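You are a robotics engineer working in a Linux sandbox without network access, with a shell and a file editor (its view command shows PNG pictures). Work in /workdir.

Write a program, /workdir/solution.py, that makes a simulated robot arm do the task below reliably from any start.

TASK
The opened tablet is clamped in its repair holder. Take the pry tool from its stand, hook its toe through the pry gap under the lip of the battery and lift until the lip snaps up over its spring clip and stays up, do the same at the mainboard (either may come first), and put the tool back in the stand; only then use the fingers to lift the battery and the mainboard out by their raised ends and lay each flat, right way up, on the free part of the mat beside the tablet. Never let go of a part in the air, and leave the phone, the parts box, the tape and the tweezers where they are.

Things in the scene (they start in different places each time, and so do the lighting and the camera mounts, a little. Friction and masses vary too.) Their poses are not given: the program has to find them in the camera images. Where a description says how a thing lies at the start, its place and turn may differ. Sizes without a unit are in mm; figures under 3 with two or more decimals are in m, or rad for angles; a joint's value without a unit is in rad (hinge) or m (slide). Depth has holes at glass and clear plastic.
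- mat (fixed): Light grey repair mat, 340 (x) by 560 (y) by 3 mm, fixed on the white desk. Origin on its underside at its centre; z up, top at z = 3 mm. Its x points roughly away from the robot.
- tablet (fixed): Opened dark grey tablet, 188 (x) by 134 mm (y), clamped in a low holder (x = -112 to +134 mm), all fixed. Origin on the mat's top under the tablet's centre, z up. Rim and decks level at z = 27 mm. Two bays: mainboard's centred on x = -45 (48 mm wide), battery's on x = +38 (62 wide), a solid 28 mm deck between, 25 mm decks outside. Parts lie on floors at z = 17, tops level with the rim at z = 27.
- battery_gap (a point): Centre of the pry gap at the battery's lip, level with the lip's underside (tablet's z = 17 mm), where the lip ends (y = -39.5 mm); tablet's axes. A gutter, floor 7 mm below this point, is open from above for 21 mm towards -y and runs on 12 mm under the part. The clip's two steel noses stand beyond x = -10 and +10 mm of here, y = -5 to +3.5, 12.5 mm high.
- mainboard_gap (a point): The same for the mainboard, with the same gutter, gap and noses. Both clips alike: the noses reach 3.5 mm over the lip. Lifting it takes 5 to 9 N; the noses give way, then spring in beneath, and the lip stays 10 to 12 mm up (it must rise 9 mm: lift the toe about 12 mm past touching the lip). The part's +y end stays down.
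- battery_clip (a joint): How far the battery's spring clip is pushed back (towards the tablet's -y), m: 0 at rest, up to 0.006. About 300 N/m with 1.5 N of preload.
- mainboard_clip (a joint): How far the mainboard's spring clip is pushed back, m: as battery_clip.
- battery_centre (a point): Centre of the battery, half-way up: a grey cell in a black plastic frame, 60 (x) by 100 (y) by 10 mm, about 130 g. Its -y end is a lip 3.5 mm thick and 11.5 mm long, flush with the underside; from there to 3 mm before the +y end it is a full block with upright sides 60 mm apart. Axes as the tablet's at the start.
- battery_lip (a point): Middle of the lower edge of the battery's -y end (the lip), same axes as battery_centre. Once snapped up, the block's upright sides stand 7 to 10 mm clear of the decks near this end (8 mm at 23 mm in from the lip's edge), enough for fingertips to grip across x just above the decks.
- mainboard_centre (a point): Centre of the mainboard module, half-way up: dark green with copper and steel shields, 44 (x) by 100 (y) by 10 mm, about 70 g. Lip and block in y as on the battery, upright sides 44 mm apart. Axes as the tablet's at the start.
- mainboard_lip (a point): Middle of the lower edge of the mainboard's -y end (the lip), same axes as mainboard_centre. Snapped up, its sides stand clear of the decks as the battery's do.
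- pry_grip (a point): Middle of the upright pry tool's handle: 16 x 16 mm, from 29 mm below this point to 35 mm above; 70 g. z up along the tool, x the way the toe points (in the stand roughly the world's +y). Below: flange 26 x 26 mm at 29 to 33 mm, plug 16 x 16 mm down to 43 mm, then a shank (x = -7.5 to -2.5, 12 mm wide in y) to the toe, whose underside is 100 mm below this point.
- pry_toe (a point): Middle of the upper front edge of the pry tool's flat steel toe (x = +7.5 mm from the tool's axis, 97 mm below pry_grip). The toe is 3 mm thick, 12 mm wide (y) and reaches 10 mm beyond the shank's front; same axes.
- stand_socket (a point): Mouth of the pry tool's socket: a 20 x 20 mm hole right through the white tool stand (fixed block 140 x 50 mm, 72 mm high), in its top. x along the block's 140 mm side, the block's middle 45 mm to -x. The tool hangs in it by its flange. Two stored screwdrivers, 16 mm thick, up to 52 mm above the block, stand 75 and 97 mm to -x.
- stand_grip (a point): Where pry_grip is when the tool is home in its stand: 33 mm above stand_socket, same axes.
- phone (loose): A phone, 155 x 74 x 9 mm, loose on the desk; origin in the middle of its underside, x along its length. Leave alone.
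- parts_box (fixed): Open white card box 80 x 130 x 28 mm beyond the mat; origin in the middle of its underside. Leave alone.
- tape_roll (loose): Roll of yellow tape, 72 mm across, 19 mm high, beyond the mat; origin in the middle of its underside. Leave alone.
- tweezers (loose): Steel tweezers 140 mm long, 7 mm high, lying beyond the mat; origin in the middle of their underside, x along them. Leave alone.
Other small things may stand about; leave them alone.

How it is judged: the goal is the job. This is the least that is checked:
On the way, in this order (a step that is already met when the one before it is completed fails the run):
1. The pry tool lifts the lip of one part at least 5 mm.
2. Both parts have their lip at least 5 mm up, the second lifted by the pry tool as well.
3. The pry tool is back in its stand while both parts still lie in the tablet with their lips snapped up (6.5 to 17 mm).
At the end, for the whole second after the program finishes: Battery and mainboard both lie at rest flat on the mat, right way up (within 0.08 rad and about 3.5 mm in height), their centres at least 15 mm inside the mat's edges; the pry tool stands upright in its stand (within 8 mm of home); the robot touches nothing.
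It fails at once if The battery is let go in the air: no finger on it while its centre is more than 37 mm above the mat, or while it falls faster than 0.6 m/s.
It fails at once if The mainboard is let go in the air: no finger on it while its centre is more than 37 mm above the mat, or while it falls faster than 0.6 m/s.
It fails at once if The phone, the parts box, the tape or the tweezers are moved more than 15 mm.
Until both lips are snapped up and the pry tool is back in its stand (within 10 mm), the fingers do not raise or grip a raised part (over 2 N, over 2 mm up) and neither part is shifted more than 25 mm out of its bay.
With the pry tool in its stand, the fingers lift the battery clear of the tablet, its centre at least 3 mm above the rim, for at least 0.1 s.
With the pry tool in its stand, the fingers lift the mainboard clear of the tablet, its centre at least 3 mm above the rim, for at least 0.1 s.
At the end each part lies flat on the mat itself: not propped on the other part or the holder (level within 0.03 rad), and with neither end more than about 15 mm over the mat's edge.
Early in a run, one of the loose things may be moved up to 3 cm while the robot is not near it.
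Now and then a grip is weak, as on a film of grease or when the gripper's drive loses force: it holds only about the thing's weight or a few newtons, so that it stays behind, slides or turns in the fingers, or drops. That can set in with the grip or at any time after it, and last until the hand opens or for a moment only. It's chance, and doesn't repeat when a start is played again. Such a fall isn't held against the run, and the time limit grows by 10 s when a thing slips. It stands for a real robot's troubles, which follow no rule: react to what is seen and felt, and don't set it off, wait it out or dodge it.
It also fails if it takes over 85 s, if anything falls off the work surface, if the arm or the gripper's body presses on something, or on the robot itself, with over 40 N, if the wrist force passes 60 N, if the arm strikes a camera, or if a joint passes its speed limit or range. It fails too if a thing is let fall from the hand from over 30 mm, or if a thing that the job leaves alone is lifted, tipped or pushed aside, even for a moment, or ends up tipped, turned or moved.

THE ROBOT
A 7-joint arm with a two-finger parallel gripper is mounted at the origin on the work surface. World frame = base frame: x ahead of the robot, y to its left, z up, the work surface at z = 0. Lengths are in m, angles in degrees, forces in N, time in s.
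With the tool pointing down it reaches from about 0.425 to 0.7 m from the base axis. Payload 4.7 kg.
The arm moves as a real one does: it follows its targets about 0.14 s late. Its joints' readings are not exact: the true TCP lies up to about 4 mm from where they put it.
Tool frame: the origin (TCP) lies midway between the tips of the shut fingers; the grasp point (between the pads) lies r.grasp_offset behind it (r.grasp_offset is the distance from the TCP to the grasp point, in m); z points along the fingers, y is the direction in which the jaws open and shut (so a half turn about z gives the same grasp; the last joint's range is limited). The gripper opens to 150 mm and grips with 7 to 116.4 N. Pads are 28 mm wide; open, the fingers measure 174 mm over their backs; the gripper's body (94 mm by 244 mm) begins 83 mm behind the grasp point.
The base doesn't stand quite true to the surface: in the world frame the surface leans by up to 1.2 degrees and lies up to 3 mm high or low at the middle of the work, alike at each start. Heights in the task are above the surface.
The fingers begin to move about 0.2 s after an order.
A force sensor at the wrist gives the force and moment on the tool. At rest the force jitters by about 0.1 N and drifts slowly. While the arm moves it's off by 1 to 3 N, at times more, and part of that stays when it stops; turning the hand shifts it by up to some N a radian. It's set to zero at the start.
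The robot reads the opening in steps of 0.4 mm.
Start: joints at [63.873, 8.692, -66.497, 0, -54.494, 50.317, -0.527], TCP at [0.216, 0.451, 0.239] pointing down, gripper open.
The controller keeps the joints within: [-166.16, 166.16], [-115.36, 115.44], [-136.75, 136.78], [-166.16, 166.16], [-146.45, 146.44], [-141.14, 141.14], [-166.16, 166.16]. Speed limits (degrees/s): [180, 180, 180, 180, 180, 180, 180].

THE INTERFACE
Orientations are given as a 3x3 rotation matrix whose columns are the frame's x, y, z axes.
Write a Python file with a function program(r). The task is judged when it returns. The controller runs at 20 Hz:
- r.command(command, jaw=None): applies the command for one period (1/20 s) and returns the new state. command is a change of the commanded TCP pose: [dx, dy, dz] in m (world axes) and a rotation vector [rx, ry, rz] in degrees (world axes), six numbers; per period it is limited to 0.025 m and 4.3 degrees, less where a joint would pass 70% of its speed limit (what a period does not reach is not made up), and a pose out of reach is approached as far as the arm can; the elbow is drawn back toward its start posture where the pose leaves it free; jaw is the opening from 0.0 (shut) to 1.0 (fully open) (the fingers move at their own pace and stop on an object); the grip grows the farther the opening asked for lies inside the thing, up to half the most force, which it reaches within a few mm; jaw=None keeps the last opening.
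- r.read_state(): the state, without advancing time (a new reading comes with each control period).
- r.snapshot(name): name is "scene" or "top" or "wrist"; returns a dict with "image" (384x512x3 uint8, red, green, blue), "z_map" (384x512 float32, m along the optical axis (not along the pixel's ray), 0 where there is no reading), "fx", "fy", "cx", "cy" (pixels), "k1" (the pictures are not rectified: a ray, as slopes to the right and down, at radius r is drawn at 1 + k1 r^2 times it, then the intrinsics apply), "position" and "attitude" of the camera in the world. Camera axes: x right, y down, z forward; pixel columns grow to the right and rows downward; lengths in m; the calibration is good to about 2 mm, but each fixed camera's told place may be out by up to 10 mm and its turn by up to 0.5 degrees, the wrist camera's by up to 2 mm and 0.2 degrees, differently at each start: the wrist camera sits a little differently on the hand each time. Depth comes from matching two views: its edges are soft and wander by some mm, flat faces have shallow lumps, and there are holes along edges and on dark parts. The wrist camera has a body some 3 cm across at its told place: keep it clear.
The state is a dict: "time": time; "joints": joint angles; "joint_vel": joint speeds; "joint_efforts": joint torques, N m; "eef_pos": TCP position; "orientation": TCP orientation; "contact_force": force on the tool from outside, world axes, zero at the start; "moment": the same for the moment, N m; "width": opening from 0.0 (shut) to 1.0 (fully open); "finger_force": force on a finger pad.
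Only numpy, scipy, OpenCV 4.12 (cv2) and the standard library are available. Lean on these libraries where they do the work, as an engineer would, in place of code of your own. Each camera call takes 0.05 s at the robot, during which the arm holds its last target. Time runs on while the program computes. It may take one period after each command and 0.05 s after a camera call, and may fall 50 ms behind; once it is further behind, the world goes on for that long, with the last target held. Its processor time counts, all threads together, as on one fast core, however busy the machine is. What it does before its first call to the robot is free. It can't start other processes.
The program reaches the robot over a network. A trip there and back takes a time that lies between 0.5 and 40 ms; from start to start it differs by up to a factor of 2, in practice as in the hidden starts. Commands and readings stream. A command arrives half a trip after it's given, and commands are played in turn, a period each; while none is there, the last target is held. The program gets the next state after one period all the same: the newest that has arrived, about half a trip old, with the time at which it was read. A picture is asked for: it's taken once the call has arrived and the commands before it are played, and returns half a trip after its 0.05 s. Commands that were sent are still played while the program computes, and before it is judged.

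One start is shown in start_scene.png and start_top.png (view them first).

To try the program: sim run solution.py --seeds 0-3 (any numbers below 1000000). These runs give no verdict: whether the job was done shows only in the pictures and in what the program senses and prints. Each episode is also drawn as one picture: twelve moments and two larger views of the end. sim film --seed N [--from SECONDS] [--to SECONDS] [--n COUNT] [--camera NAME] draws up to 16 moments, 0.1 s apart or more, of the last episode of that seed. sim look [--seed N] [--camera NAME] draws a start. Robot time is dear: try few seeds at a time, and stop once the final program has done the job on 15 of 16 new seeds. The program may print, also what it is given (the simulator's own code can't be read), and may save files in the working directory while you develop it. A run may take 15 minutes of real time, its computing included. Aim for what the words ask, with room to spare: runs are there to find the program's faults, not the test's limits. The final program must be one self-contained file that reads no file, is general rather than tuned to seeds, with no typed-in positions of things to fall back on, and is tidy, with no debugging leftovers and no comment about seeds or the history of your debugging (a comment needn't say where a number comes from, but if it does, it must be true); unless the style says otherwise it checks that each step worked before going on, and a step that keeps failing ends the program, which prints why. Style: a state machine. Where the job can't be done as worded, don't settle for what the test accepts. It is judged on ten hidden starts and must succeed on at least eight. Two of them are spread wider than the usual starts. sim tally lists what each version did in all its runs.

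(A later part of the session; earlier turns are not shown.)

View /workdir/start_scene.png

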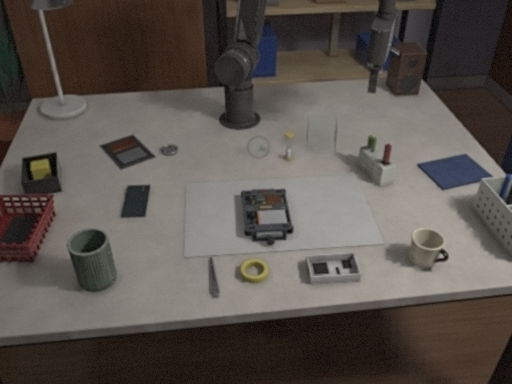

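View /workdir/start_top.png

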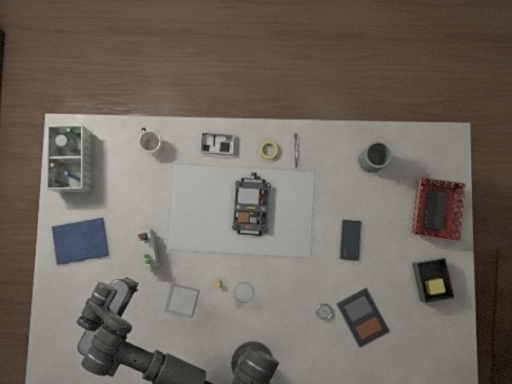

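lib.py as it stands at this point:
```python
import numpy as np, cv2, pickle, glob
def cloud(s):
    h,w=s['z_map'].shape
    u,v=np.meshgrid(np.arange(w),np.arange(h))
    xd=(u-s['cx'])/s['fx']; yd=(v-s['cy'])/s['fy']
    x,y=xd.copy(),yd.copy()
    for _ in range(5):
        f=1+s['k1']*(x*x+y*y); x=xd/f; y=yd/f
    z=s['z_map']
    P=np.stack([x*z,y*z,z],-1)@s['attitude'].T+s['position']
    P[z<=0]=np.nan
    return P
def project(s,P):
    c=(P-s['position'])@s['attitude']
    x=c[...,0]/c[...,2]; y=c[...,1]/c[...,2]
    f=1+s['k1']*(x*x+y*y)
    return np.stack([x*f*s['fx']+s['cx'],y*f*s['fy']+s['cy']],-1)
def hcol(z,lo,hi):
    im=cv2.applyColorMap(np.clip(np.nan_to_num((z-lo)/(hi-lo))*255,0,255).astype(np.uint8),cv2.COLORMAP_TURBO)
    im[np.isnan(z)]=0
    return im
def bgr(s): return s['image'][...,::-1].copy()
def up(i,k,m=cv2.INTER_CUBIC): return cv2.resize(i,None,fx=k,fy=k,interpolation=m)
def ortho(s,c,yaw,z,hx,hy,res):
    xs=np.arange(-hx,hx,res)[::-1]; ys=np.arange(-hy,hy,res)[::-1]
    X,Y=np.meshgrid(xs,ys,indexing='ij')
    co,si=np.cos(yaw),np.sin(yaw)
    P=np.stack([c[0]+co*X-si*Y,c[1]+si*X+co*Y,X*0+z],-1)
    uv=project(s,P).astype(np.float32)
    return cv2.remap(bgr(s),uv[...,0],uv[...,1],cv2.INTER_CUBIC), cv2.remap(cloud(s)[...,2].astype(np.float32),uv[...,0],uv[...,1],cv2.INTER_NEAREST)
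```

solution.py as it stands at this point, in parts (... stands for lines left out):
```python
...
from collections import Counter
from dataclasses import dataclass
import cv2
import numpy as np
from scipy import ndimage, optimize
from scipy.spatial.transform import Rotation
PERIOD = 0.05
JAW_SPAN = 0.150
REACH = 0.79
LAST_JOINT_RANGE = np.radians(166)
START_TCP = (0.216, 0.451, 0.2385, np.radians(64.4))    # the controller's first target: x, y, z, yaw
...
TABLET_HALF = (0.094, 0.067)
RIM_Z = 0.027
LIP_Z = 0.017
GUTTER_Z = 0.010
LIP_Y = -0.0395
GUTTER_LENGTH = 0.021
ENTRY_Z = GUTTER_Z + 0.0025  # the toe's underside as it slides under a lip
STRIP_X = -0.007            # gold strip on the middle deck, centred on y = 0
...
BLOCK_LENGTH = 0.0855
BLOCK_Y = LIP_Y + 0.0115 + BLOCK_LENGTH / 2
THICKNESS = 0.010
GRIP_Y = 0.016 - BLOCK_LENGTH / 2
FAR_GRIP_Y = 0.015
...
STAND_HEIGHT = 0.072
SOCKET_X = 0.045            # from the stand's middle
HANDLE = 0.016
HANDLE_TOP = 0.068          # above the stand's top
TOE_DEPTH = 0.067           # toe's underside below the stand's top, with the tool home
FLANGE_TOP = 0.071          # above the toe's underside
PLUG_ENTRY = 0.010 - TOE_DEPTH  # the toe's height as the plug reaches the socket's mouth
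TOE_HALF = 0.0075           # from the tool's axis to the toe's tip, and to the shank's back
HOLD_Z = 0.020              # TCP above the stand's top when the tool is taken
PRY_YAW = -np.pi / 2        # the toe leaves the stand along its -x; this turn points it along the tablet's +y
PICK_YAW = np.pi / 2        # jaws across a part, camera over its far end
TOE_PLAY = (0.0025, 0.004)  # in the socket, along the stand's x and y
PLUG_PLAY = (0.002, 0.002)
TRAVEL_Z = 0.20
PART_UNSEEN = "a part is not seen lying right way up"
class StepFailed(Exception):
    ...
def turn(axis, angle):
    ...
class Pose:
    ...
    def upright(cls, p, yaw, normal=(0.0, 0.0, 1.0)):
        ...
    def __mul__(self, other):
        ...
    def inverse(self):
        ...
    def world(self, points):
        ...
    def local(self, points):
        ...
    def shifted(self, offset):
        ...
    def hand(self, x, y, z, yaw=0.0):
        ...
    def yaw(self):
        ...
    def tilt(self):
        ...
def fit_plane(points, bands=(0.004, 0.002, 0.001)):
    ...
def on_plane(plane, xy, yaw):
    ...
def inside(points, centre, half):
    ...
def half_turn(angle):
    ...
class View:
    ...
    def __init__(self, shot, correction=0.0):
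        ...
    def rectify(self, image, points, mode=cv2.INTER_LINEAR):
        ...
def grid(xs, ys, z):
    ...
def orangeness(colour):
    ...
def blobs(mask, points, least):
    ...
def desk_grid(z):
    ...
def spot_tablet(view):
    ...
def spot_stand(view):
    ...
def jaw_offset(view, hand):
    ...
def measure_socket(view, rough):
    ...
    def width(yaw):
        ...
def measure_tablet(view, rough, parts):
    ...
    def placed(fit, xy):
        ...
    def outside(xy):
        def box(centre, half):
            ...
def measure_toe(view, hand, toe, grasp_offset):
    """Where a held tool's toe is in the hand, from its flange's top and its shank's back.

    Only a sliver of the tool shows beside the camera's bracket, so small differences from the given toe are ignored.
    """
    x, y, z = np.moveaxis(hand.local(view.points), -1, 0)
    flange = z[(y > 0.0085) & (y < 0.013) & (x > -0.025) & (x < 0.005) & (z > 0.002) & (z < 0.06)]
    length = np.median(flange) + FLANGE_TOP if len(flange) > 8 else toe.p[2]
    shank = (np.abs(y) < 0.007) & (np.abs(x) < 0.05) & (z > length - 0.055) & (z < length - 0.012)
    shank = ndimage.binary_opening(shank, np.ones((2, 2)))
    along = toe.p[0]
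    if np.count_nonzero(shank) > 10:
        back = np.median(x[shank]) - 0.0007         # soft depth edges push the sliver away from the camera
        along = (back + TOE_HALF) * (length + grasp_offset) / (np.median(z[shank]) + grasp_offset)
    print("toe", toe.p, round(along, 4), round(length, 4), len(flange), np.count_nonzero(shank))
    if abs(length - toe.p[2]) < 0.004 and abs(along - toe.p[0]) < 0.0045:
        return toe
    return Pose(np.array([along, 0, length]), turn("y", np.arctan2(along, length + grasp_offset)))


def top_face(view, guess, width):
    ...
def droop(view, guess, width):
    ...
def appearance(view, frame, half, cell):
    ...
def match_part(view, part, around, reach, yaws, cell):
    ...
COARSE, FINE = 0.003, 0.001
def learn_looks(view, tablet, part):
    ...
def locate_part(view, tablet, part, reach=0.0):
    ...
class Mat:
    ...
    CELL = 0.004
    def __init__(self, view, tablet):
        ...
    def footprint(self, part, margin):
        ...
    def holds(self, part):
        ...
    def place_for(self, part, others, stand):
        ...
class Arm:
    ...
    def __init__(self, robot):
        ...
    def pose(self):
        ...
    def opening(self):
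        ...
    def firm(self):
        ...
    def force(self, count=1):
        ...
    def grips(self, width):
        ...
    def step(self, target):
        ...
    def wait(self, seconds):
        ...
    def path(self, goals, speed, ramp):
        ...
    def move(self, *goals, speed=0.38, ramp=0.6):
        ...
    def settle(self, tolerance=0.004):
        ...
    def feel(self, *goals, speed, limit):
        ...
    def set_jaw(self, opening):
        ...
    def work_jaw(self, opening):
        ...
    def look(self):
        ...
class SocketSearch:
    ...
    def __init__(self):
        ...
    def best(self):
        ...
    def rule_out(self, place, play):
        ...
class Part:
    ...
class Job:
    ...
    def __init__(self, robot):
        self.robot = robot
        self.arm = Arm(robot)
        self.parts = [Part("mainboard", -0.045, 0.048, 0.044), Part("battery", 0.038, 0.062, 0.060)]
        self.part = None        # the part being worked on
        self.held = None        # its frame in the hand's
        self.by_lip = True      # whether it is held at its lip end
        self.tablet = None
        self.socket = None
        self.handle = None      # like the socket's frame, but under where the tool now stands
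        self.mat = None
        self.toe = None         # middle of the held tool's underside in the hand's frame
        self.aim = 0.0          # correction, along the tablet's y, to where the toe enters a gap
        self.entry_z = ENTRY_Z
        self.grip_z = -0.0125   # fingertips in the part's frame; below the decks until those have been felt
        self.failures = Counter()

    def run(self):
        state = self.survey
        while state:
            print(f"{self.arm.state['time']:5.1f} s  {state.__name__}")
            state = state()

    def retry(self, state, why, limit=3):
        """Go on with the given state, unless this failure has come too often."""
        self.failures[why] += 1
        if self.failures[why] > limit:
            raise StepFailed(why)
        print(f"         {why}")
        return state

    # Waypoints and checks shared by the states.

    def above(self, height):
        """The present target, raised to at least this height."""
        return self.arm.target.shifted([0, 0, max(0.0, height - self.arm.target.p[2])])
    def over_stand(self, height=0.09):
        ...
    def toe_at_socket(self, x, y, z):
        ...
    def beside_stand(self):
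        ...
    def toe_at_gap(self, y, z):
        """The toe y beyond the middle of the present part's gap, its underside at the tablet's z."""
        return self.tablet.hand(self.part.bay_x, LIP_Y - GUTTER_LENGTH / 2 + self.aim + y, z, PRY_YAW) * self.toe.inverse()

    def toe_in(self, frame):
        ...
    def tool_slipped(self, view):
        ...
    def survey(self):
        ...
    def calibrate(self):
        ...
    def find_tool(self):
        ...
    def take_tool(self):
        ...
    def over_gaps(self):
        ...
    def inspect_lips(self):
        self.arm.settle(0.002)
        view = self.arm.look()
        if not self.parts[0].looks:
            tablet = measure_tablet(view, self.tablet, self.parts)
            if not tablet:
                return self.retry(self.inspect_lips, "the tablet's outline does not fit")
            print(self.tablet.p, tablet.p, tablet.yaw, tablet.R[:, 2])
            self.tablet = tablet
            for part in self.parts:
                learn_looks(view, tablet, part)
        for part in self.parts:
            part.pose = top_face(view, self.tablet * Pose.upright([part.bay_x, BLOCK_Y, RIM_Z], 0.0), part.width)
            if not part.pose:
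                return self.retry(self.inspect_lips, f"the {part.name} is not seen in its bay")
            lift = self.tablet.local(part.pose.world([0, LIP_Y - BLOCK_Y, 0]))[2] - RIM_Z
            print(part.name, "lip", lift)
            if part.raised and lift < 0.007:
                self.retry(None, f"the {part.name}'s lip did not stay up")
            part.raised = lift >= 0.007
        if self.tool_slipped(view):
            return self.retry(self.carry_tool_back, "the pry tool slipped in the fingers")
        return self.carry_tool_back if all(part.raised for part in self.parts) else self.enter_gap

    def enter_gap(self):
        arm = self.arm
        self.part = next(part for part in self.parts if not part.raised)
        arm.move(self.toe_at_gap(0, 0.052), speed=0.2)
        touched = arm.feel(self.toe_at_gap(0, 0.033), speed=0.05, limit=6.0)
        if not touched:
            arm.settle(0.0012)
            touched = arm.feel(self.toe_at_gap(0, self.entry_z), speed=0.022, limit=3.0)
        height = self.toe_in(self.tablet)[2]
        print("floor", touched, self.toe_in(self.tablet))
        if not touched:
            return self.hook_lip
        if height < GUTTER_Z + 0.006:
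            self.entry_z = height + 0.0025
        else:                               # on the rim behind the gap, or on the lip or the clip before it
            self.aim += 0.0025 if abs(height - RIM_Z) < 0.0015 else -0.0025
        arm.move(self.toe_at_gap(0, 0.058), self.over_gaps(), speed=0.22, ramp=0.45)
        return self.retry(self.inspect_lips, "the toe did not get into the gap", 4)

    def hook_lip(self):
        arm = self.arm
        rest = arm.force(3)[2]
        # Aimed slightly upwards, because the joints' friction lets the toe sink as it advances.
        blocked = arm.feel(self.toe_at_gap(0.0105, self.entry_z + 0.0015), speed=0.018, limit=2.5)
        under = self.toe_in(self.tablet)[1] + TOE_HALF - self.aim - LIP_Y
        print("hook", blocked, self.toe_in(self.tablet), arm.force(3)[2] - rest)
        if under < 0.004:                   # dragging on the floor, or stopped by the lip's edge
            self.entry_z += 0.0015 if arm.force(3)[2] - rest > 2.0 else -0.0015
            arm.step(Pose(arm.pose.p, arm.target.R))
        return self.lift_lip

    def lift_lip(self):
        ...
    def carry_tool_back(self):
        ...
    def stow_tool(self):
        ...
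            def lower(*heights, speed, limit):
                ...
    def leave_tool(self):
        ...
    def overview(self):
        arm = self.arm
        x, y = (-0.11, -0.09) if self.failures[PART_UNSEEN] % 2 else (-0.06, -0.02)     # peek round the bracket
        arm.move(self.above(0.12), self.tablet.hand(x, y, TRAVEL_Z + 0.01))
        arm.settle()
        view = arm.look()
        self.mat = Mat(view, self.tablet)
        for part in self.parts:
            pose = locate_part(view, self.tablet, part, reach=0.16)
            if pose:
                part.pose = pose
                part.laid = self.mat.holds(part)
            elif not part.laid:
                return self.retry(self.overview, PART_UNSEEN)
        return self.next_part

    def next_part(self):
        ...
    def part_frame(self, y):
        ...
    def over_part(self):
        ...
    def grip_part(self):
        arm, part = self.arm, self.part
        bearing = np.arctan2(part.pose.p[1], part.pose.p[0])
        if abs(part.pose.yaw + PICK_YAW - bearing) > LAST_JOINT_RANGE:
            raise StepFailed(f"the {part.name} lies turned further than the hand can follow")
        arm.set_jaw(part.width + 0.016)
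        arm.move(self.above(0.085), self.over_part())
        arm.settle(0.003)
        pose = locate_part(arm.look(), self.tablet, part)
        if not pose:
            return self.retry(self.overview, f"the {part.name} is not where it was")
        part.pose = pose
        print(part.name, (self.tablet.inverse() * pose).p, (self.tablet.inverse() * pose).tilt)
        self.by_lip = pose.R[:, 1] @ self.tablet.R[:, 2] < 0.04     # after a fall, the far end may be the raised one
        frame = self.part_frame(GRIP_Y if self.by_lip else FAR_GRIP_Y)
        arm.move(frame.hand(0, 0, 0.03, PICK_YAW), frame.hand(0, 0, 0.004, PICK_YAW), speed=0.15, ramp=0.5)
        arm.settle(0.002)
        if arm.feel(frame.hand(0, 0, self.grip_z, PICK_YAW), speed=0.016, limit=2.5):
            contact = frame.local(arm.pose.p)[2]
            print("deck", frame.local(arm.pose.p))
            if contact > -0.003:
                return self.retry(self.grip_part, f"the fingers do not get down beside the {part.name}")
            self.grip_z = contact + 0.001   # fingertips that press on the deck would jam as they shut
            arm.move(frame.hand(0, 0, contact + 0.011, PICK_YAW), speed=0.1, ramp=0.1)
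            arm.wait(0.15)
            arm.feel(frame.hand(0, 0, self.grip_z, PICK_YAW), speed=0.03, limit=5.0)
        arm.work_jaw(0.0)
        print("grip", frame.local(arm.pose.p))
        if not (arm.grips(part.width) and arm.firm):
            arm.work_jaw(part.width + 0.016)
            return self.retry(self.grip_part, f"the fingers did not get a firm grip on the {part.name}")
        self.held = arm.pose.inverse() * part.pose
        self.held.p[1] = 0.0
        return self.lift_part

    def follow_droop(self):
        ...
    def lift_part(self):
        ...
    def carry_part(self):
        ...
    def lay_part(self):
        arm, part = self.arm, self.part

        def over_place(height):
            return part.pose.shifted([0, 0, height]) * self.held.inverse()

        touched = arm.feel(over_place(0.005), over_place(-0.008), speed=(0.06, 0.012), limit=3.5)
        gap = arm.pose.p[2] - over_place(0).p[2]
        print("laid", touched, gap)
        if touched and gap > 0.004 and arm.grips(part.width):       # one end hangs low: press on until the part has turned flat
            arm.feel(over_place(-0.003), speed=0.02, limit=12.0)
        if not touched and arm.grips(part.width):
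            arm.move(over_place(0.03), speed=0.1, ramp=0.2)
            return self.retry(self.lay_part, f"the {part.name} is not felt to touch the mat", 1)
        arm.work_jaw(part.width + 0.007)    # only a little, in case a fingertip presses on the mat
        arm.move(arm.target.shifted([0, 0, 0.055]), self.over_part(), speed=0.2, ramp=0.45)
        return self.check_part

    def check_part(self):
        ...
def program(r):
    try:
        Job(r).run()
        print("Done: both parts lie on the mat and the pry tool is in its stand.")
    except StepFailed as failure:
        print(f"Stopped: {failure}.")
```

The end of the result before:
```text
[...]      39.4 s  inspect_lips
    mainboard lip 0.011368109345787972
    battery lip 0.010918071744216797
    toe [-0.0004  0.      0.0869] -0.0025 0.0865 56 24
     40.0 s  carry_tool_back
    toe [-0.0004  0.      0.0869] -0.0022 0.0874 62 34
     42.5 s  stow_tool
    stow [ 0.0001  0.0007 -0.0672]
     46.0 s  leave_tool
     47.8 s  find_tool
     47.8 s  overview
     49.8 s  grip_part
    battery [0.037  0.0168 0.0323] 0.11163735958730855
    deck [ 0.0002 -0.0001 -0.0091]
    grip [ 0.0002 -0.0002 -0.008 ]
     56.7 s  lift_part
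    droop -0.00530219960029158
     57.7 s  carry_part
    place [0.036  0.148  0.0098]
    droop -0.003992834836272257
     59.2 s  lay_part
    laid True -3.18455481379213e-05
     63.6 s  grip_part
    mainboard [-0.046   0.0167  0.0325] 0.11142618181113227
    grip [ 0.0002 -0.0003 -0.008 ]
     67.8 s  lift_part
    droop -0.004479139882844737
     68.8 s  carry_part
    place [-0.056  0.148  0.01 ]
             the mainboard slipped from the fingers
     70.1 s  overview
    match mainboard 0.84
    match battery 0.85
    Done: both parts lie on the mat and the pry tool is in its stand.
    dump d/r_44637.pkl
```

```bash
cd /workdir; cp solution.py sol_debug.py; python3 - <<'E'
import re
s=open('solution.py').read()
L=[l for l in s.split('\n') if not (l.strip().startswith('print(') and not l.strip().startswith(('print(f"','print("Done')))]
s='\n'.join(L)
def rep(a,b):
    global s
    assert s.count(a)==1,a
    s=s.replace(a,b)
rep("abs(along - toe.p[0]) < 0.0045","abs(along - toe.p[0]) < 0.0055")
rep("        blocked = arm.feel(self.toe_at_gap(0.0105","        arm.feel(self.toe_at_gap(0.0105")
rep('''        if pose:
            part.pose = pose
        if not pose or''','''        part.pose = pose or part.pose
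        if not pose or''')
rep("        self.aim = 0.0          #","        self.aim = 0.0          #")
rep("        self.entry_z = ENTRY_Z\n","        self.entry_z = ENTRY_Z  # likewise corrected by what the toe feels\n")
rep('''        return self.tablet.hand(self.part.bay_x, LIP_Y - GUTTER_LENGTH / 2 + self.aim + y, z, PRY_YAW) * self.toe.inverse()''','''        middle = LIP_Y - GUTTER_LENGTH / 2 + self.aim
        return self.tablet.hand(self.part.bay_x, middle + y, z, PRY_YAW) * self.toe.inverse()''')
rep('''    def retry(self, state, why, limit=3):
        """Go on with the given state, unless this failure has come too often."""
        self.failures[why] += 1
        if self.failures[why] > limit:
            raise StepFailed(why)
        print(f"         {why}")
        return state
''','''    def count_failure(self, why, limit=3):
        self.failures[why] += 1
        if self.failures[why] > limit:
            raise StepFailed(why)
        print(f"         {why}")

    def retry(self, state, why, limit=3):
        """Go on with the given state, unless this failure has come too often."""
        self.count_failure(why, limit)
        return state
''')
rep("self.retry(None, f","self.count_failure(f")
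open('solution.py','w').write(s)
E
wc -l solution.py; awk 'length>120{print FILENAME": "FNR}' solution.py; grep -n "print(" solution.py; sed -n '1,/^# -* moving/p' solution.py
```

```text
956 solution.py
solution.py: 327
solution.py: 406
solution.py: 931
405:    def footprint(self, part, margin):
411:        return pose.tilt < 0.03 and abs(pose.p[2] - THICKNESS) < 0.004 and self.extent[self.footprint(part, 0)].all()
417:            free &= ~self.footprint(other, 0.005)
599:            print(f"{self.arm.state['time']:5.1f} s  {state.__name__}")
606:        print(f"         {why}")
954:        print("Done: both parts lie on the mat and the pry tool is in its stand.")
956:        print(f"Stopped: {failure}.")
"""Pry up a tablet's battery and mainboard, stow the pry tool, and lay both parts on the mat.

Lengths are in m, angles in rad, forces in N.
"""
from collections import Counter
from dataclasses import dataclass

import cv2
import numpy as np
from scipy import ndimage, optimize
from scipy.spatial.transform import Rotation

PERIOD = 0.05
JAW_SPAN = 0.150
REACH = 0.79
LAST_JOINT_RANGE = np.radians(166)
START_TCP = (0.216, 0.451, 0.2385, np.radians(64.4))    # the controller's first target: x, y, z, yaw

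# Tablet, in its own frame.
TABLET_HALF = (0.094, 0.067)
RIM_Z = 0.027
LIP_Z = 0.017
GUTTER_Z = 0.010
LIP_Y = -0.0395
GUTTER_LENGTH = 0.021
ENTRY_Z = GUTTER_Z + 0.0025  # the toe's underside as it slides under a lip
STRIP_X = -0.007            # gold strip on the middle deck, centred on y = 0

# Parts. A part's frame lies in the middle of its block's top face.
BLOCK_LENGTH = 0.0855
BLOCK_Y = LIP_Y + 0.0115 + BLOCK_LENGTH / 2
THICKNESS = 0.010
GRIP_Y = 0.016 - BLOCK_LENGTH / 2
FAR_GRIP_Y = 0.015

# Pry tool and stand.
STAND_HEIGHT = 0.072
SOCKET_X = 0.045            # from the stand's middle
HANDLE = 0.016
HANDLE_TOP = 0.068          # above the stand's top
TOE_DEPTH = 0.067           # toe's underside below the stand's top, with the tool home
FLANGE_TOP = 0.071          # above the toe's underside
PLUG_ENTRY = 0.010 - TOE_DEPTH  # the toe's height as the plug reaches the socket's mouth
TOE_HALF = 0.0075           # from the tool's axis to the toe's tip, and to the shank's back
HOLD_Z = 0.020              # TCP above the stand's top when the tool is taken
PRY_YAW = -np.pi / 2        # the toe leaves the stand along its -x; this turn points it along the tablet's +y
PICK_YAW = np.pi / 2        # jaws across a part, camera over its far end

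TOE_PLAY = (0.0025, 0.004)  # in the socket, along the stand's x and y
PLUG_PLAY = (0.002, 0.002)

TRAVEL_Z = 0.20
PART_UNSEEN = "a part is not seen lying right way up"


class StepFailed(Exception):
    """A step went wrong in a way that trying again does not mend."""


# ---------------------------------------------------------------- geometry

def turn(axis, angle):
    return Rotation.from_euler(axis, angle).as_matrix()


@dataclass
class Pose:
    p: np.ndarray
    R: np.ndarray

    @classmethod
    def upright(cls, p, yaw, normal=(0.0, 0.0, 1.0)):
        """The frame at p whose z is the normal and whose x heads along yaw."""
        z = np.asarray(normal) / np.linalg.norm(normal)
        x = np.cross([-np.sin(yaw), np.cos(yaw), 0.0], z)
        x /= np.linalg.norm(x)
        return cls(np.asarray(p, float), np.column_stack([x, np.cross(z, x), z]))

    def __mul__(self, other):
        return Pose(self.world(other.p), self.R @ other.R)

    def inverse(self):
        return Pose(-self.p @ self.R, self.R.T)

    def world(self, points):
        return np.asarray(points) @ self.R.T + self.p

    def local(self, points):
        return (np.asarray(points) - self.p) @ self.R

    def shifted(self, offset):
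        return Pose(self.p + offset, self.R)

    def hand(self, x, y, z, yaw=0.0):
        """The hand pointing down this frame's z, with the jaws along y and the camera towards +x at yaw 0."""
        return self * Pose(np.array([x, y, z]), turn("z", yaw) @ np.diag([-1.0, 1.0, -1.0]))

    @property
    def yaw(self):
        return np.arctan2(self.R[1, 0], self.R[0, 0])

    @property
    def tilt(self):
        return np.arccos(np.clip(self.R[2, 2], -1.0, 1.0))


def fit_plane(points, bands=(0.004, 0.002, 0.001)):
    """Coefficients of z = a x + b y + c, with outliers dropped in narrowing bands."""
    design = np.column_stack([points[:, :2], np.ones(len(points))])
    keep = np.ones(len(points), bool)
    for band in (*bands, np.inf):
        plane = np.linalg.lstsq(design[keep], points[keep, 2], rcond=None)[0]
        keep = np.abs(design @ plane - points[:, 2]) < band
    return plane


def on_plane(plane, xy, yaw):
    return Pose.upright([*xy, plane @ [*xy, 1.0]], yaw, [-plane[0], -plane[1], 1.0])


def inside(points, centre, half):
    return (np.abs(points[..., 0] - centre[0]) < half[0]) & (np.abs(points[..., 1] - centre[1]) < half[1])


def half_turn(angle):
    """The direction of a line, as an angle within a quarter turn of x."""
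    return (angle + np.pi / 2) % np.pi - np.pi / 2


# ---------------------------------------------------------------- seeing

class View:
    """A picture with the world position of each pixel (NaN where there is no depth)."""

    def __init__(self, shot, correction=0.0):
        self.camera = Pose(shot["position"] + correction, shot["attitude"])
        self.matrix = np.array([[shot["fx"], 0, shot["cx"]], [0, shot["fy"], shot["cy"]], [0, 0, 1]])
        self.distortion = np.array([shot["k1"], 0, 0, 0])
        self.colour = shot["image"].astype(np.float32)
        depth = shot["z_map"]
        rows, columns = np.indices(depth.shape, np.float32)
        pixels = np.dstack([columns, rows]).reshape(-1, 1, 2)
        slopes = cv2.undistortPoints(pixels, self.matrix, self.distortion).reshape(*depth.shape, 2)
        depth = np.where(depth > 0.15, depth, np.nan)       # nearer than that is the hand itself
        self.points = self.camera.world(np.dstack([slopes * depth[..., None], depth]))

    def rectify(self, image, points, mode=cv2.INTER_LINEAR):
        """The image's values where the given grid of world points is drawn."""
        x, y, z = np.moveaxis(self.camera.local(points), -1, 0)
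        scale = (1 + self.distortion[0] * (x * x + y * y) / z ** 2) / z
        u = self.matrix[0, 0] * x * scale + self.matrix[0, 2]
        v = self.matrix[1, 1] * y * scale + self.matrix[1, 2]
        return cv2.remap(np.float32(image), np.float32(u), np.float32(v), mode, borderValue=np.nan)


def grid(xs, ys, z):
    return np.stack(np.broadcast_arrays(xs[:, None], ys[None, :], z), axis=-1)


def orangeness(colour):
    return (colour[..., 0] - colour[..., 2]) / (colour.sum(axis=-1) + 30)


def blobs(mask, points, least):
    """Each solid patch of the mask as (pixels, centre, direction, side lengths)."""
    mask = cv2.morphologyEx(np.uint8(mask), cv2.MORPH_CLOSE, np.ones((3, 3)))
    mask = cv2.morphologyEx(np.uint8(ndimage.binary_fill_holes(mask)), cv2.MORPH_OPEN, np.ones((5, 5)))
    count, labels, stats, _ = cv2.connectedComponentsWithStats(mask)
    for label in range(1, count):
        if stats[label, cv2.CC_STAT_AREA] >= least:
            pixels = labels == label
            xy = points[pixels][:, :2]
            variances, axes = np.linalg.eigh(np.cov(xy.T))
            yield pixels, xy.mean(axis=0), half_turn(np.arctan2(axes[1, 1], axes[0, 1])), np.sqrt(12 * variances[::-1])


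def desk_grid(z):
    return grid(np.arange(0.15, 0.95, 0.003), np.arange(-0.7, 0.7, 0.003), z)


def spot_tablet(view):
    """Rough tablet frame from the top camera: the low dark patch of its size with copper in it."""
    points = desk_grid(RIM_Z)
    colour = view.rectify(view.colour, points)
    height = view.rectify(view.points[..., 2], points, cv2.INTER_NEAREST)
    grey, orange = colour.mean(axis=-1), orangeness(colour)
    found = []
    for pixels, centre, yaw, size in blobs(grey < 0.65 * np.nanmedian(grey), points, 1500):
        misfit = np.abs(size - [0.215, 0.137]).sum()
        copper = np.mean(orange[pixels] > np.nanmedian(orange) + 0.06)
        if misfit < 0.08 and 0.01 < copper < 0.3 and np.mean(height[pixels] > 0.07) < 0.1:
            found.append((misfit, Pose.upright([*centre, 0.003], yaw)))
    return min(found, key=lambda item: item[0])[1] if found else None


def spot_stand(view):
    """Rough socket frame from the top camera: the bright block of the stand's size with a red handle in it."""
    points = desk_grid(STAND_HEIGHT)
    colour = view.rectify(view.colour, points)
    height = view.rectify(view.points[..., 2], points, cv2.INTER_NEAREST)
    grey = colour.mean(axis=-1)
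    red = (colour[..., 0] - colour[..., 1]) / (colour.sum(axis=-1) + 30)
    red = red > np.nanmedian(red) + 0.04
    found = []
    for pixels, centre, yaw, size in blobs((height > 0.04) & (height < 0.14), points, 250):
        socket = Pose.upright([*centre, STAND_HEIGHT], yaw) * Pose.upright([SOCKET_X, 0, 0], 0.0)
        misfit = np.abs(size - [0.135, 0.052]).sum()
        handle = np.count_nonzero(red & inside(points, socket.p, (0.04, 0.04)))
        bright = np.nanmedian(grey[pixels]) > 0.65 * np.nanmedian(grey)
        tall = np.nanmedian(height[pixels]) > 0.052
        if misfit < 0.06 and bright and tall and handle > 10 and np.linalg.norm(socket.p[:2]) < REACH:
            found.append((misfit, socket))
    return min(found, key=lambda item: item[0])[1] if found else None


def jaw_offset(view, hand):
    """How far along the hand's y the camera sees the middle of the fully open jaws."""
    x, y, z = np.moveaxis(hand.local(view.points), -1, 0)
    pads = (np.abs(x) < 0.008) & (z > -0.020) & (z < -0.005)
    sides = [y[pads & (np.abs(y - side * JAW_SPAN / 2) < 0.008)] for side in (1, -1)]
    return np.mean([np.median(side) for side in sides]) if min(map(len, sides)) > 30 else None


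def measure_socket(view, rough):
    """Frame on the stand's top under the tool's handle, or None if no tool stands there."""
    points = view.points[inside(rough.local(view.points), (-0.03, 0), (0.13, 0.11))]
    desk = points[np.abs(points[:, 2]) < 0.015]
    if len(desk) < 2000:
        return None
    desk = on_plane(fit_plane(desk[::5]), rough.p[:2], rough.yaw)
    points = desk.local(points)
    block = points[inside(points, (-0.03, 0), (0.09, 0.06)) & (np.abs(points[:, 2] - STAND_HEIGHT) < 0.006)]
    if len(block) < 1000:
        return None
    top = np.median(block[:, 2])
    handle = points[inside(points, (0, 0), (0.045, 0.045)) & (np.abs(points[:, 2] - top - HANDLE_TOP) < 0.005)]
    if len(handle) < 100:
        return None
    block = block[np.abs(block[:, 2] - top) < 0.002]

    def width(yaw):
        return np.ptp(np.percentile(block[:, :2] @ [-np.sin(yaw), np.cos(yaw)], [1, 99]))

    yaw = optimize.minimize_scalar(width, bounds=(-0.5, 0.5)).x
    return desk * Pose.upright([*np.median(handle[:, :2], axis=0), top], yaw)


def measure_tablet(view, rough, parts):
    """Tablet frame from the outline of its top face, with its place refined on the gold strip."""
    points = view.points[inside(rough.local(view.points), (0, 0), (0.14, 0.11))]
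    points = points[points[:, 2] < 0.05]
    deck = points[inside(rough.local(points), (0, 0), (0.07, 0.045))]
    if len(deck) < 2000:
        return None
    top = on_plane(fit_plane(deck[np.abs(deck[:, 2] - np.median(deck[:, 2])) < 0.004]), rough.p[:2], rough.yaw)
    points, eye = top.local(points), top.local(view.camera.p)
    level = np.clip(1 + (points[:, 2] + 0.0025) / 0.002, 0, 1)
    xy = (eye + (points - eye) * (eye[2] / (eye[2] - points[:, 2:])))[:, :2]

    def placed(fit, xy):
        return (xy - fit[:2]) @ turn("z", fit[2])[:2, :2]

    def outside(xy):
        def box(centre, half):
            return np.maximum(np.abs(xy[:, 0] - centre[0]) - half[0], np.abs(xy[:, 1] - centre[1]) - half[1])
        ends = LIP_Y - GUTTER_LENGTH, BLOCK_Y - BLOCK_LENGTH / 2
        gaps = [-box((part.bay_x, np.mean(ends)), (part.bay_width / 2, np.ptp(ends) / 2)) for part in parts]
        return np.maximum.reduce([box((0, 0), TABLET_HALF), *gaps])

    fit = np.zeros(4)       # x, y, yaw, and how far soft depth edges shift the outline
    for softness, stride in ((0.008, 13), (0.003, 5), (0.001, 2)):
        here = placed(fit, xy)
        x, y = np.abs(here.T)
        plain = (x < 0.080) | ((y > 0.040) & (y < 0.052))       # away from the holder's jaws and corners
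        edge = np.flatnonzero(plain & (np.abs(outside(here)) < 4 * softness))[::stride]
        result = optimize.least_squares(
            lambda f: 0.5 - 0.5 * np.tanh((outside(placed(f, xy[edge])) - f[3]) / softness) - level[edge],
            fit, x_scale=[1, 1, 10, 1], max_nfev=12)
        fit = result.x
    if abs(fit[3]) > 0.003 or np.mean(result.fun ** 2) > 0.16:
        return None
    tablet = top * Pose.upright([*fit[:2], -RIM_Z], fit[2])

    step = 0.0003
    patch = grid(STRIP_X + np.arange(-0.009, 0.009, step), np.arange(-0.026, 0.026, step), RIM_Z)
    orange = orangeness(view.rectify(view.colour, tablet.world(patch)))
    strip = patch[orange > np.mean(np.percentile(orange, [20, 85]))]
    if abs(len(strip) * step ** 2 / (0.009 * 0.037) - 1) < 0.25:
        tablet = tablet * Pose.upright(strip.mean(axis=0) - [STRIP_X, 0, RIM_Z], 0.0)
    return tablet


def measure_toe(view, hand, toe, grasp_offset):
    """Where a held tool's toe is in the hand, from its flange's top and its shank's back.

    Only a sliver of the tool shows beside the camera's bracket, so small differences from the given toe are ignored.
    """
    x, y, z = np.moveaxis(hand.local(view.points), -1, 0)
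    flange = z[(y > 0.0085) & (y < 0.013) & (x > -0.025) & (x < 0.005) & (z > 0.002) & (z < 0.06)]
    length = np.median(flange) + FLANGE_TOP if len(flange) > 8 else toe.p[2]
    shank = (np.abs(y) < 0.007) & (np.abs(x) < 0.05) & (z > length - 0.055) & (z < length - 0.012)
    shank = ndimage.binary_opening(shank, np.ones((2, 2)))
    along = toe.p[0]
    if np.count_nonzero(shank) > 10:
        back = np.median(x[shank]) - 0.0007         # soft depth edges push the sliver away from the camera
        along = (back + TOE_HALF) * (length + grasp_offset) / (np.median(z[shank]) + grasp_offset)
    if abs(length - toe.p[2]) < 0.004 and abs(along - toe.p[0]) < 0.0055:
        return toe
    return Pose(np.array([along, 0, length]), turn("y", np.arctan2(along, length + grasp_offset)))


def top_face(view, guess, width):
    """A part's frame moved from the guess onto the face seen there, or None if there is no such face."""
    points = guess.local(view.points)
    points = points[inside(points, (0, 0), (width / 2 - 0.006, BLOCK_LENGTH / 2 - 0.006))
                    & (np.abs(points[..., 2]) < 0.04)]
    if len(points) < 400:
        return None
    face = on_plane(fit_plane(points, (0.008, 0.004, 0.002, 0.001)), (0, 0), 0.0)
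    return guess * face if np.mean(np.abs(face.local(points)[:, 2]) < 0.002) > 0.7 else None


def droop(view, guess, width):
    """How far a held part has turned about the jaws' axis from the guess, judged by its far end's height."""
    points = guess.local(view.points) - [0, GRIP_Y, 0]
    radius = np.hypot(points[..., 1], points[..., 2])
    end = points[(np.abs(points[..., 0]) < width / 2 - 0.008) & (points[..., 1] > 0) & (radius > 0.045) & (radius < 0.06)]
    return np.percentile(np.arctan2(end[:, 2], end[:, 1]), 60) if len(end) > 100 else 0.0


def appearance(view, frame, half, cell):
    """Plan view, on the frame's x-y grid, of the colours of whatever stands on the mat."""
    points = frame.local(view.points)
    seen = inside(points, (0, 0), half) & (points[..., 2] > 0.005) & (points[..., 2] < 0.07)
    colour = view.colour[seen]
    grey = colour.mean(axis=-1) / np.median(view.colour[:150:4, ::4])
    green = (colour[:, 1] - (colour[:, 0] + colour[:, 2]) / 2) / (colour.sum(axis=-1) + 30)
    shape = tuple(np.int32(np.round(2 * np.array(half) / cell)) + 1)
    index = np.ravel_multi_index(np.int32(np.round((points[seen][:, :2] + half) / cell)).T, shape)
    layers = [np.bincount(index, values, shape[0] * shape[1]).reshape(shape)
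              for values in (np.minimum(grey, 1.3), 6 * orangeness(colour), 6 * green, None)]
    layers = cv2.GaussianBlur(np.float32(np.dstack(layers)), (0, 0), 0.7)
    pixels_per_cell = (cell * view.matrix[0, 0] / frame.local(view.camera.p)[2]) ** 2
    return layers[..., :3] / np.maximum(layers[..., 3:], np.float32(0.3 * pixels_per_cell))


def match_part(view, part, around, reach, yaws, cell):
    """Best match of the part's learnt looks within reach of a frame on the mat: (score, frame)."""
    half = (reach + 0.06, reach + 0.06)
    plan = appearance(view, around, half, cell)
    template = part.looks[cell]
    middle = (len(plan) - 1) / 2
    best = (-1.0, None)
    for yaw in yaws:
        turned = cv2.warpAffine(plan, cv2.getRotationMatrix2D((middle, middle), -np.degrees(yaw), 1), plan.shape[:2])
        scores = cv2.matchTemplate(turned, template, cv2.TM_CCOEFF_NORMED)
        if scores.max() > best[0]:
            corner = np.array(np.unravel_index(scores.argmax(), scores.shape))
            xy = (corner + (np.array(template.shape[:2]) - 1) / 2 - middle) * cell
            best = (scores.max(), around * Pose.upright(turn("z", yaw) @ [*xy, 0], yaw))
    return best


COARSE, FINE = 0.003, 0.001


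def learn_looks(view, tablet, part):
    frame = tablet * Pose.upright([part.bay_x, BLOCK_Y, 0], 0.0)
    half = np.array([part.width, BLOCK_LENGTH]) / 2 + 0.004
    part.looks = {cell: appearance(view, frame, np.round(half / cell) * cell, cell) for cell in (COARSE, FINE)}


def locate_part(view, tablet, part, reach=0.0):
    """The part's frame: near where it was last known, else at any turn within reach of there."""
    known = tablet.inverse() * part.pose
    around = tablet * Pose.upright([*known.p[:2], 0], known.yaw)
    fine_yaws = np.radians(np.arange(-6, 6.1, 1.5))
    score, frame = match_part(view, part, around, 0.0, fine_yaws, FINE)
    if score < 0.7 and reach:
        _, around = match_part(view, part, around, reach, np.radians(np.arange(0, 360, 8)), COARSE)
        score, frame = match_part(view, part, around, 0.0, fine_yaws, FINE)
    if score < 0.55:
        return None
    return top_face(view, frame * Pose.upright([0, 0, RIM_Z], 0.0), part.width)


class Mat:
    """The bare mat round the tablet, as a grid in a frame on the mat's top."""

    CELL = 0.004

    def __init__(self, view, tablet):
        points = tablet.local(view.points)
        bare = ~inside(points, (0.011, 0), (0.135, 0.085)) & (np.abs(points[..., 2]) < 0.007)
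        plane = fit_plane(points[bare & inside(points, (0, 0), (0.10, 0.15))])
        bare &= np.abs(points[..., 2] - points[..., :2] @ plane[:2] - plane[2]) < 0.0012
        self.frame = tablet * on_plane(fit_plane(points[bare][::5], (0.001,)), (0, 0), 0.0)
        height = cv2.medianBlur(np.float32(np.nan_to_num(self.frame.local(view.points)[..., 2], nan=1.0)), 5)
        self.cells = grid(np.arange(-0.22, 0.22, self.CELL), np.arange(-0.38, 0.38, self.CELL), 0.0)
        level = np.abs(view.rectify(height, self.frame.world(self.cells), cv2.INTER_NEAREST)) < 0.0017
        self.free = ndimage.binary_opening(ndimage.binary_closing(level), np.ones((5, 5)))
        self.extent = np.zeros(self.free.shape, np.uint8)
        cv2.fillConvexPoly(self.extent, cv2.convexHull(cv2.findNonZero(np.uint8(self.free))), 1)

    def footprint(self, part, margin):
        return inside(part.pose.local(self.frame.world(self.cells)), (0, -0.004), np.array([part.width / 2, 0.05]) + margin)

    def holds(self, part):
        """Whether the part lies flat on the mat itself, inside its edges."""
        pose = self.frame.inverse() * part.pose
        return pose.tilt < 0.03 and abs(pose.p[2] - THICKNESS) < 0.004 and self.extent[self.footprint(part, 0)].all()

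    def place_for(self, part, others, stand):
        """Frame for the part lying on the nearest free place with room for the fingers, or None."""
        free = self.free.copy()
        for other in others:
            free &= ~self.footprint(other, 0.005)
        room = np.int32(np.array([part.width + 0.065, 0.14]) / self.CELL) | 1
        fits = ndimage.minimum_filter(free, room, mode="constant")
        world = self.frame.world(self.cells)
        behind = np.cumsum(self.extent, axis=0) * self.CELL     # the hand's long body should stay over the mat
        cost = (np.linalg.norm(world - part.pose.p, axis=-1) + 3 * np.maximum(0, 0.14 - behind)
                + 3 * np.maximum(0, np.linalg.norm(world, axis=-1) - 0.68)
                + 3 * np.maximum(0, 0.2 - np.linalg.norm(world - stand, axis=-1)))
        if not fits.any():
            return None
        return self.frame * Pose.upright(self.cells[fits][cost[fits].argmin()] + [0, 0, THICKNESS], 0.0)


# ---------------------------------------------------------------- moving
```

```bash
cd /workdir; python3 - <<'E'
s=open('solution.py').read()
def rep(a,b):
    global s
    assert s.count(a)==1,a
    s=s.replace(a,b)
rep("LIP_Z = 0.017\n","")
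rep("COARSE, FINE = 0.003, 0.001\n\n\n","")
rep("TRAVEL_Z = 0.20\n","TRAVEL_Z = 0.20\nCOARSE, FINE = 0.003, 0.001  # cell sizes of the plan views in which parts are matched\n")
rep("\nTOE_PLAY =","TOE_PLAY =")
rep("GRIP_Y = 0.016 - BLOCK_LENGTH / 2\nFAR_GRIP_Y = 0.015\n","GRIP_Y = 0.016 - BLOCK_LENGTH / 2   # where the fingers grip at the lip end\nFAR_GRIP_Y = 0.015                  # and where, if the far end is the raised one\n")
rep('''    end = points[(np.abs(points[..., 0]) < width / 2 - 0.008) & (points[..., 1] > 0) & (radius > 0.045) & (radius < 0.06)]
''','''    in_line = (np.abs(points[..., 0]) < width / 2 - 0.008) & (points[..., 1] > 0)
    end = points[in_line & (radius > 0.045) & (radius < 0.06)]
''')
rep('''        return inside(part.pose.local(self.frame.world(self.cells)), (0, -0.004), np.array([part.width / 2, 0.05]) + margin)''','''        cells = part.pose.local(self.frame.world(self.cells))
        return inside(cells, (0, -0.004), (part.width / 2 + margin, 0.05 + margin))''')
rep('''        if touched and gap > 0.004 and arm.grips(part.width):       # one end hangs low: press on until the part has turned flat
''','''        if touched and gap > 0.004 and arm.grips(part.width):
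            # One end hangs low: press on until the part has turned flat.
''')
rep('self.retry(self.grip_part, f"the fingers do not get down','self.retry(self.overview, f"the fingers do not get down')
rep('''    desk = on_plane(fit_plane(desk[::5]), rough.p[:2], rough.yaw)''','''    desk = desk[desk[:, 2] < np.percentile(desk[:, 2], 25) + 0.005]     # not the flat things lying on it
    desk = on_plane(fit_plane(desk[::5]), rough.p[:2], rough.yaw)''')
rep("    floor = arm" if False else "        height = self.toe_in(self.tablet)[2]\n        if not touched:\n            return self.hook_lip\n","        if not touched:\n            return self.hook_lip\n        height = self.toe_in(self.tablet)[2]\n")
open('solution.py','w').write(s)
E
python3 - <<'E'
from lib import *
import solution as S, sol_debug as D
np.set_printoptions(precision=4,suppress=True)
for f in sorted(glob.glob('d/r_*')):
    o=pickle.load(open(f,'rb')); s=[s for s in o['shots'] if s['name']=='wrist'][1]
    print(o['socket'][0],S.measure_socket(S.View(s),S.Pose(*o['socket'])).R[:2,2],D.measure_socket(D.View(s),D.Pose(*o['socket'])).R[:2,2])
E
cat > fin.sh <<'E'
sim run solution.py --seeds $1 > out_$1.txt; grep -E "^seed .*: |peaks|^ {13}[a-z]|Stopped|Done|Error|Warn" out_$1.txt | sed 's/.*peaks.*{/      {/'
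E
sh fin.sh 100-107
```

```text
[0.4616 0.3714 0.0734] [ 0.0201 -0.0044] [ 0.0207 -0.0047]
[ 0.5588 -0.4261  0.071 ] [ 0.0146 -0.0047] [ 0.0148 -0.0047]
[ 0.4798 -0.4654  0.0746] [ 0.0148 -0.0064] [ 0.0149 -0.0062]
[ 0.5805 -0.4051  0.0696] [ 0.0145 -0.0054] [ 0.0145 -0.0053]
[ 0.4875 -0.4777  0.0715] [ 0.0139 -0.0077] [ 0.0143 -0.0079]
[ 0.494  -0.4186  0.072 ] [ 0.0121 -0.0139] [ 0.0118 -0.0166]
[0.4201 0.4875 0.0755] [ 0.0208 -0.0052] [ 0.0219 -0.0053]
[0.4279 0.5178 0.0748] [0.0203 0.0004] [ 0.0188 -0.004 ]
[0.5148 0.4882 0.0732] [ 0.0196 -0.0045] [ 0.021  -0.0049]
[ 0.6098 -0.3203  0.0706] [ 0.0164 -0.0044] [ 0.0167 -0.0046]
[0.6137 0.3455 0.0715] [ 0.0201 -0.0051] [ 0.021  -0.0051]
[ 0.5707 -0.2992  0.0718] [ 0.0128 -0.0059] [ 0.0125 -0.0062]
[0.4787 0.4731 0.0731] [0.0216 0.001 ] [0.0219 0.0008]
seed 100: ran (58.36 s, 0.39 s of it while the program computed)
      {'wrist_N': 14.59, 'joint_speed': 0.5}
    Done: both parts lie on the mat and the pry tool is in its stand.
seed 101: ran (58.82 s, 0.28 s of it while the program computed)
      {'wrist_N': 9.01, 'joint_speed': 0.44}
    Done: both parts lie on the mat and the pry tool is in its stand.
seed 102: ran (56.16 s, 0.25 s of it while the program computed)
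      {'wrist_N': 12.18, 'joint_speed': 0.53}
    Done: both parts lie on the mat and the pry tool is in its stand.
seed 103: ran (56.19 s, 0.32 s of it while the program computed)
      {'wrist_N': 9.7, 'joint_speed': 0.51}
    Done: both parts lie on the mat and the pry tool is in its stand.
seed 104: ran (61.98 s, 0.3 s of it while the program computed)
      {'wrist_N': 13.3, 'joint_speed': 0.44}
             the toe did not get into the gap
    Done: both parts lie on the mat and the pry tool is in its stand.
seed 105: ran (58.85 s, 0.2 s of it while the program computed)
      {'wrist_N': 12.69, 'joint_speed': 0.44}
    Done: both parts lie on the mat and the pry tool is in its stand.
seed 106: ran (57.85 s, 0.33 s of it while the program computed)
      {'wrist_N': 12.16, 'joint_speed': 0.45}
    Done: both parts lie on the mat and the pry tool is in its stand.
seed 107: ran (59.09 s, 0.57 s of it while the program computed)
      {'wrist_N': 10.32, 'joint_speed': 0.47}
    Done: both parts lie on the mat and the pry tool is in its stand.
seed 100 drawn, picture: /workdir/pics/film_52_100.png
seed 101 drawn, picture: /workdir/pics/film_52_101.png
seed 102 drawn, picture: /workdir/pics/film_52_102.png
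seed 103 drawn, picture: /workdir/pics/film_52_103.png
seed 104 drawn, picture: /workdir/pics/film_52_104.png
seed 105 drawn, picture: /workdir/pics/film_52_105.png
seed 106 drawn, picture: /workdir/pics/film_52_106.png
seed 107 drawn, picture: /workdir/pics/film_52_107.png
```

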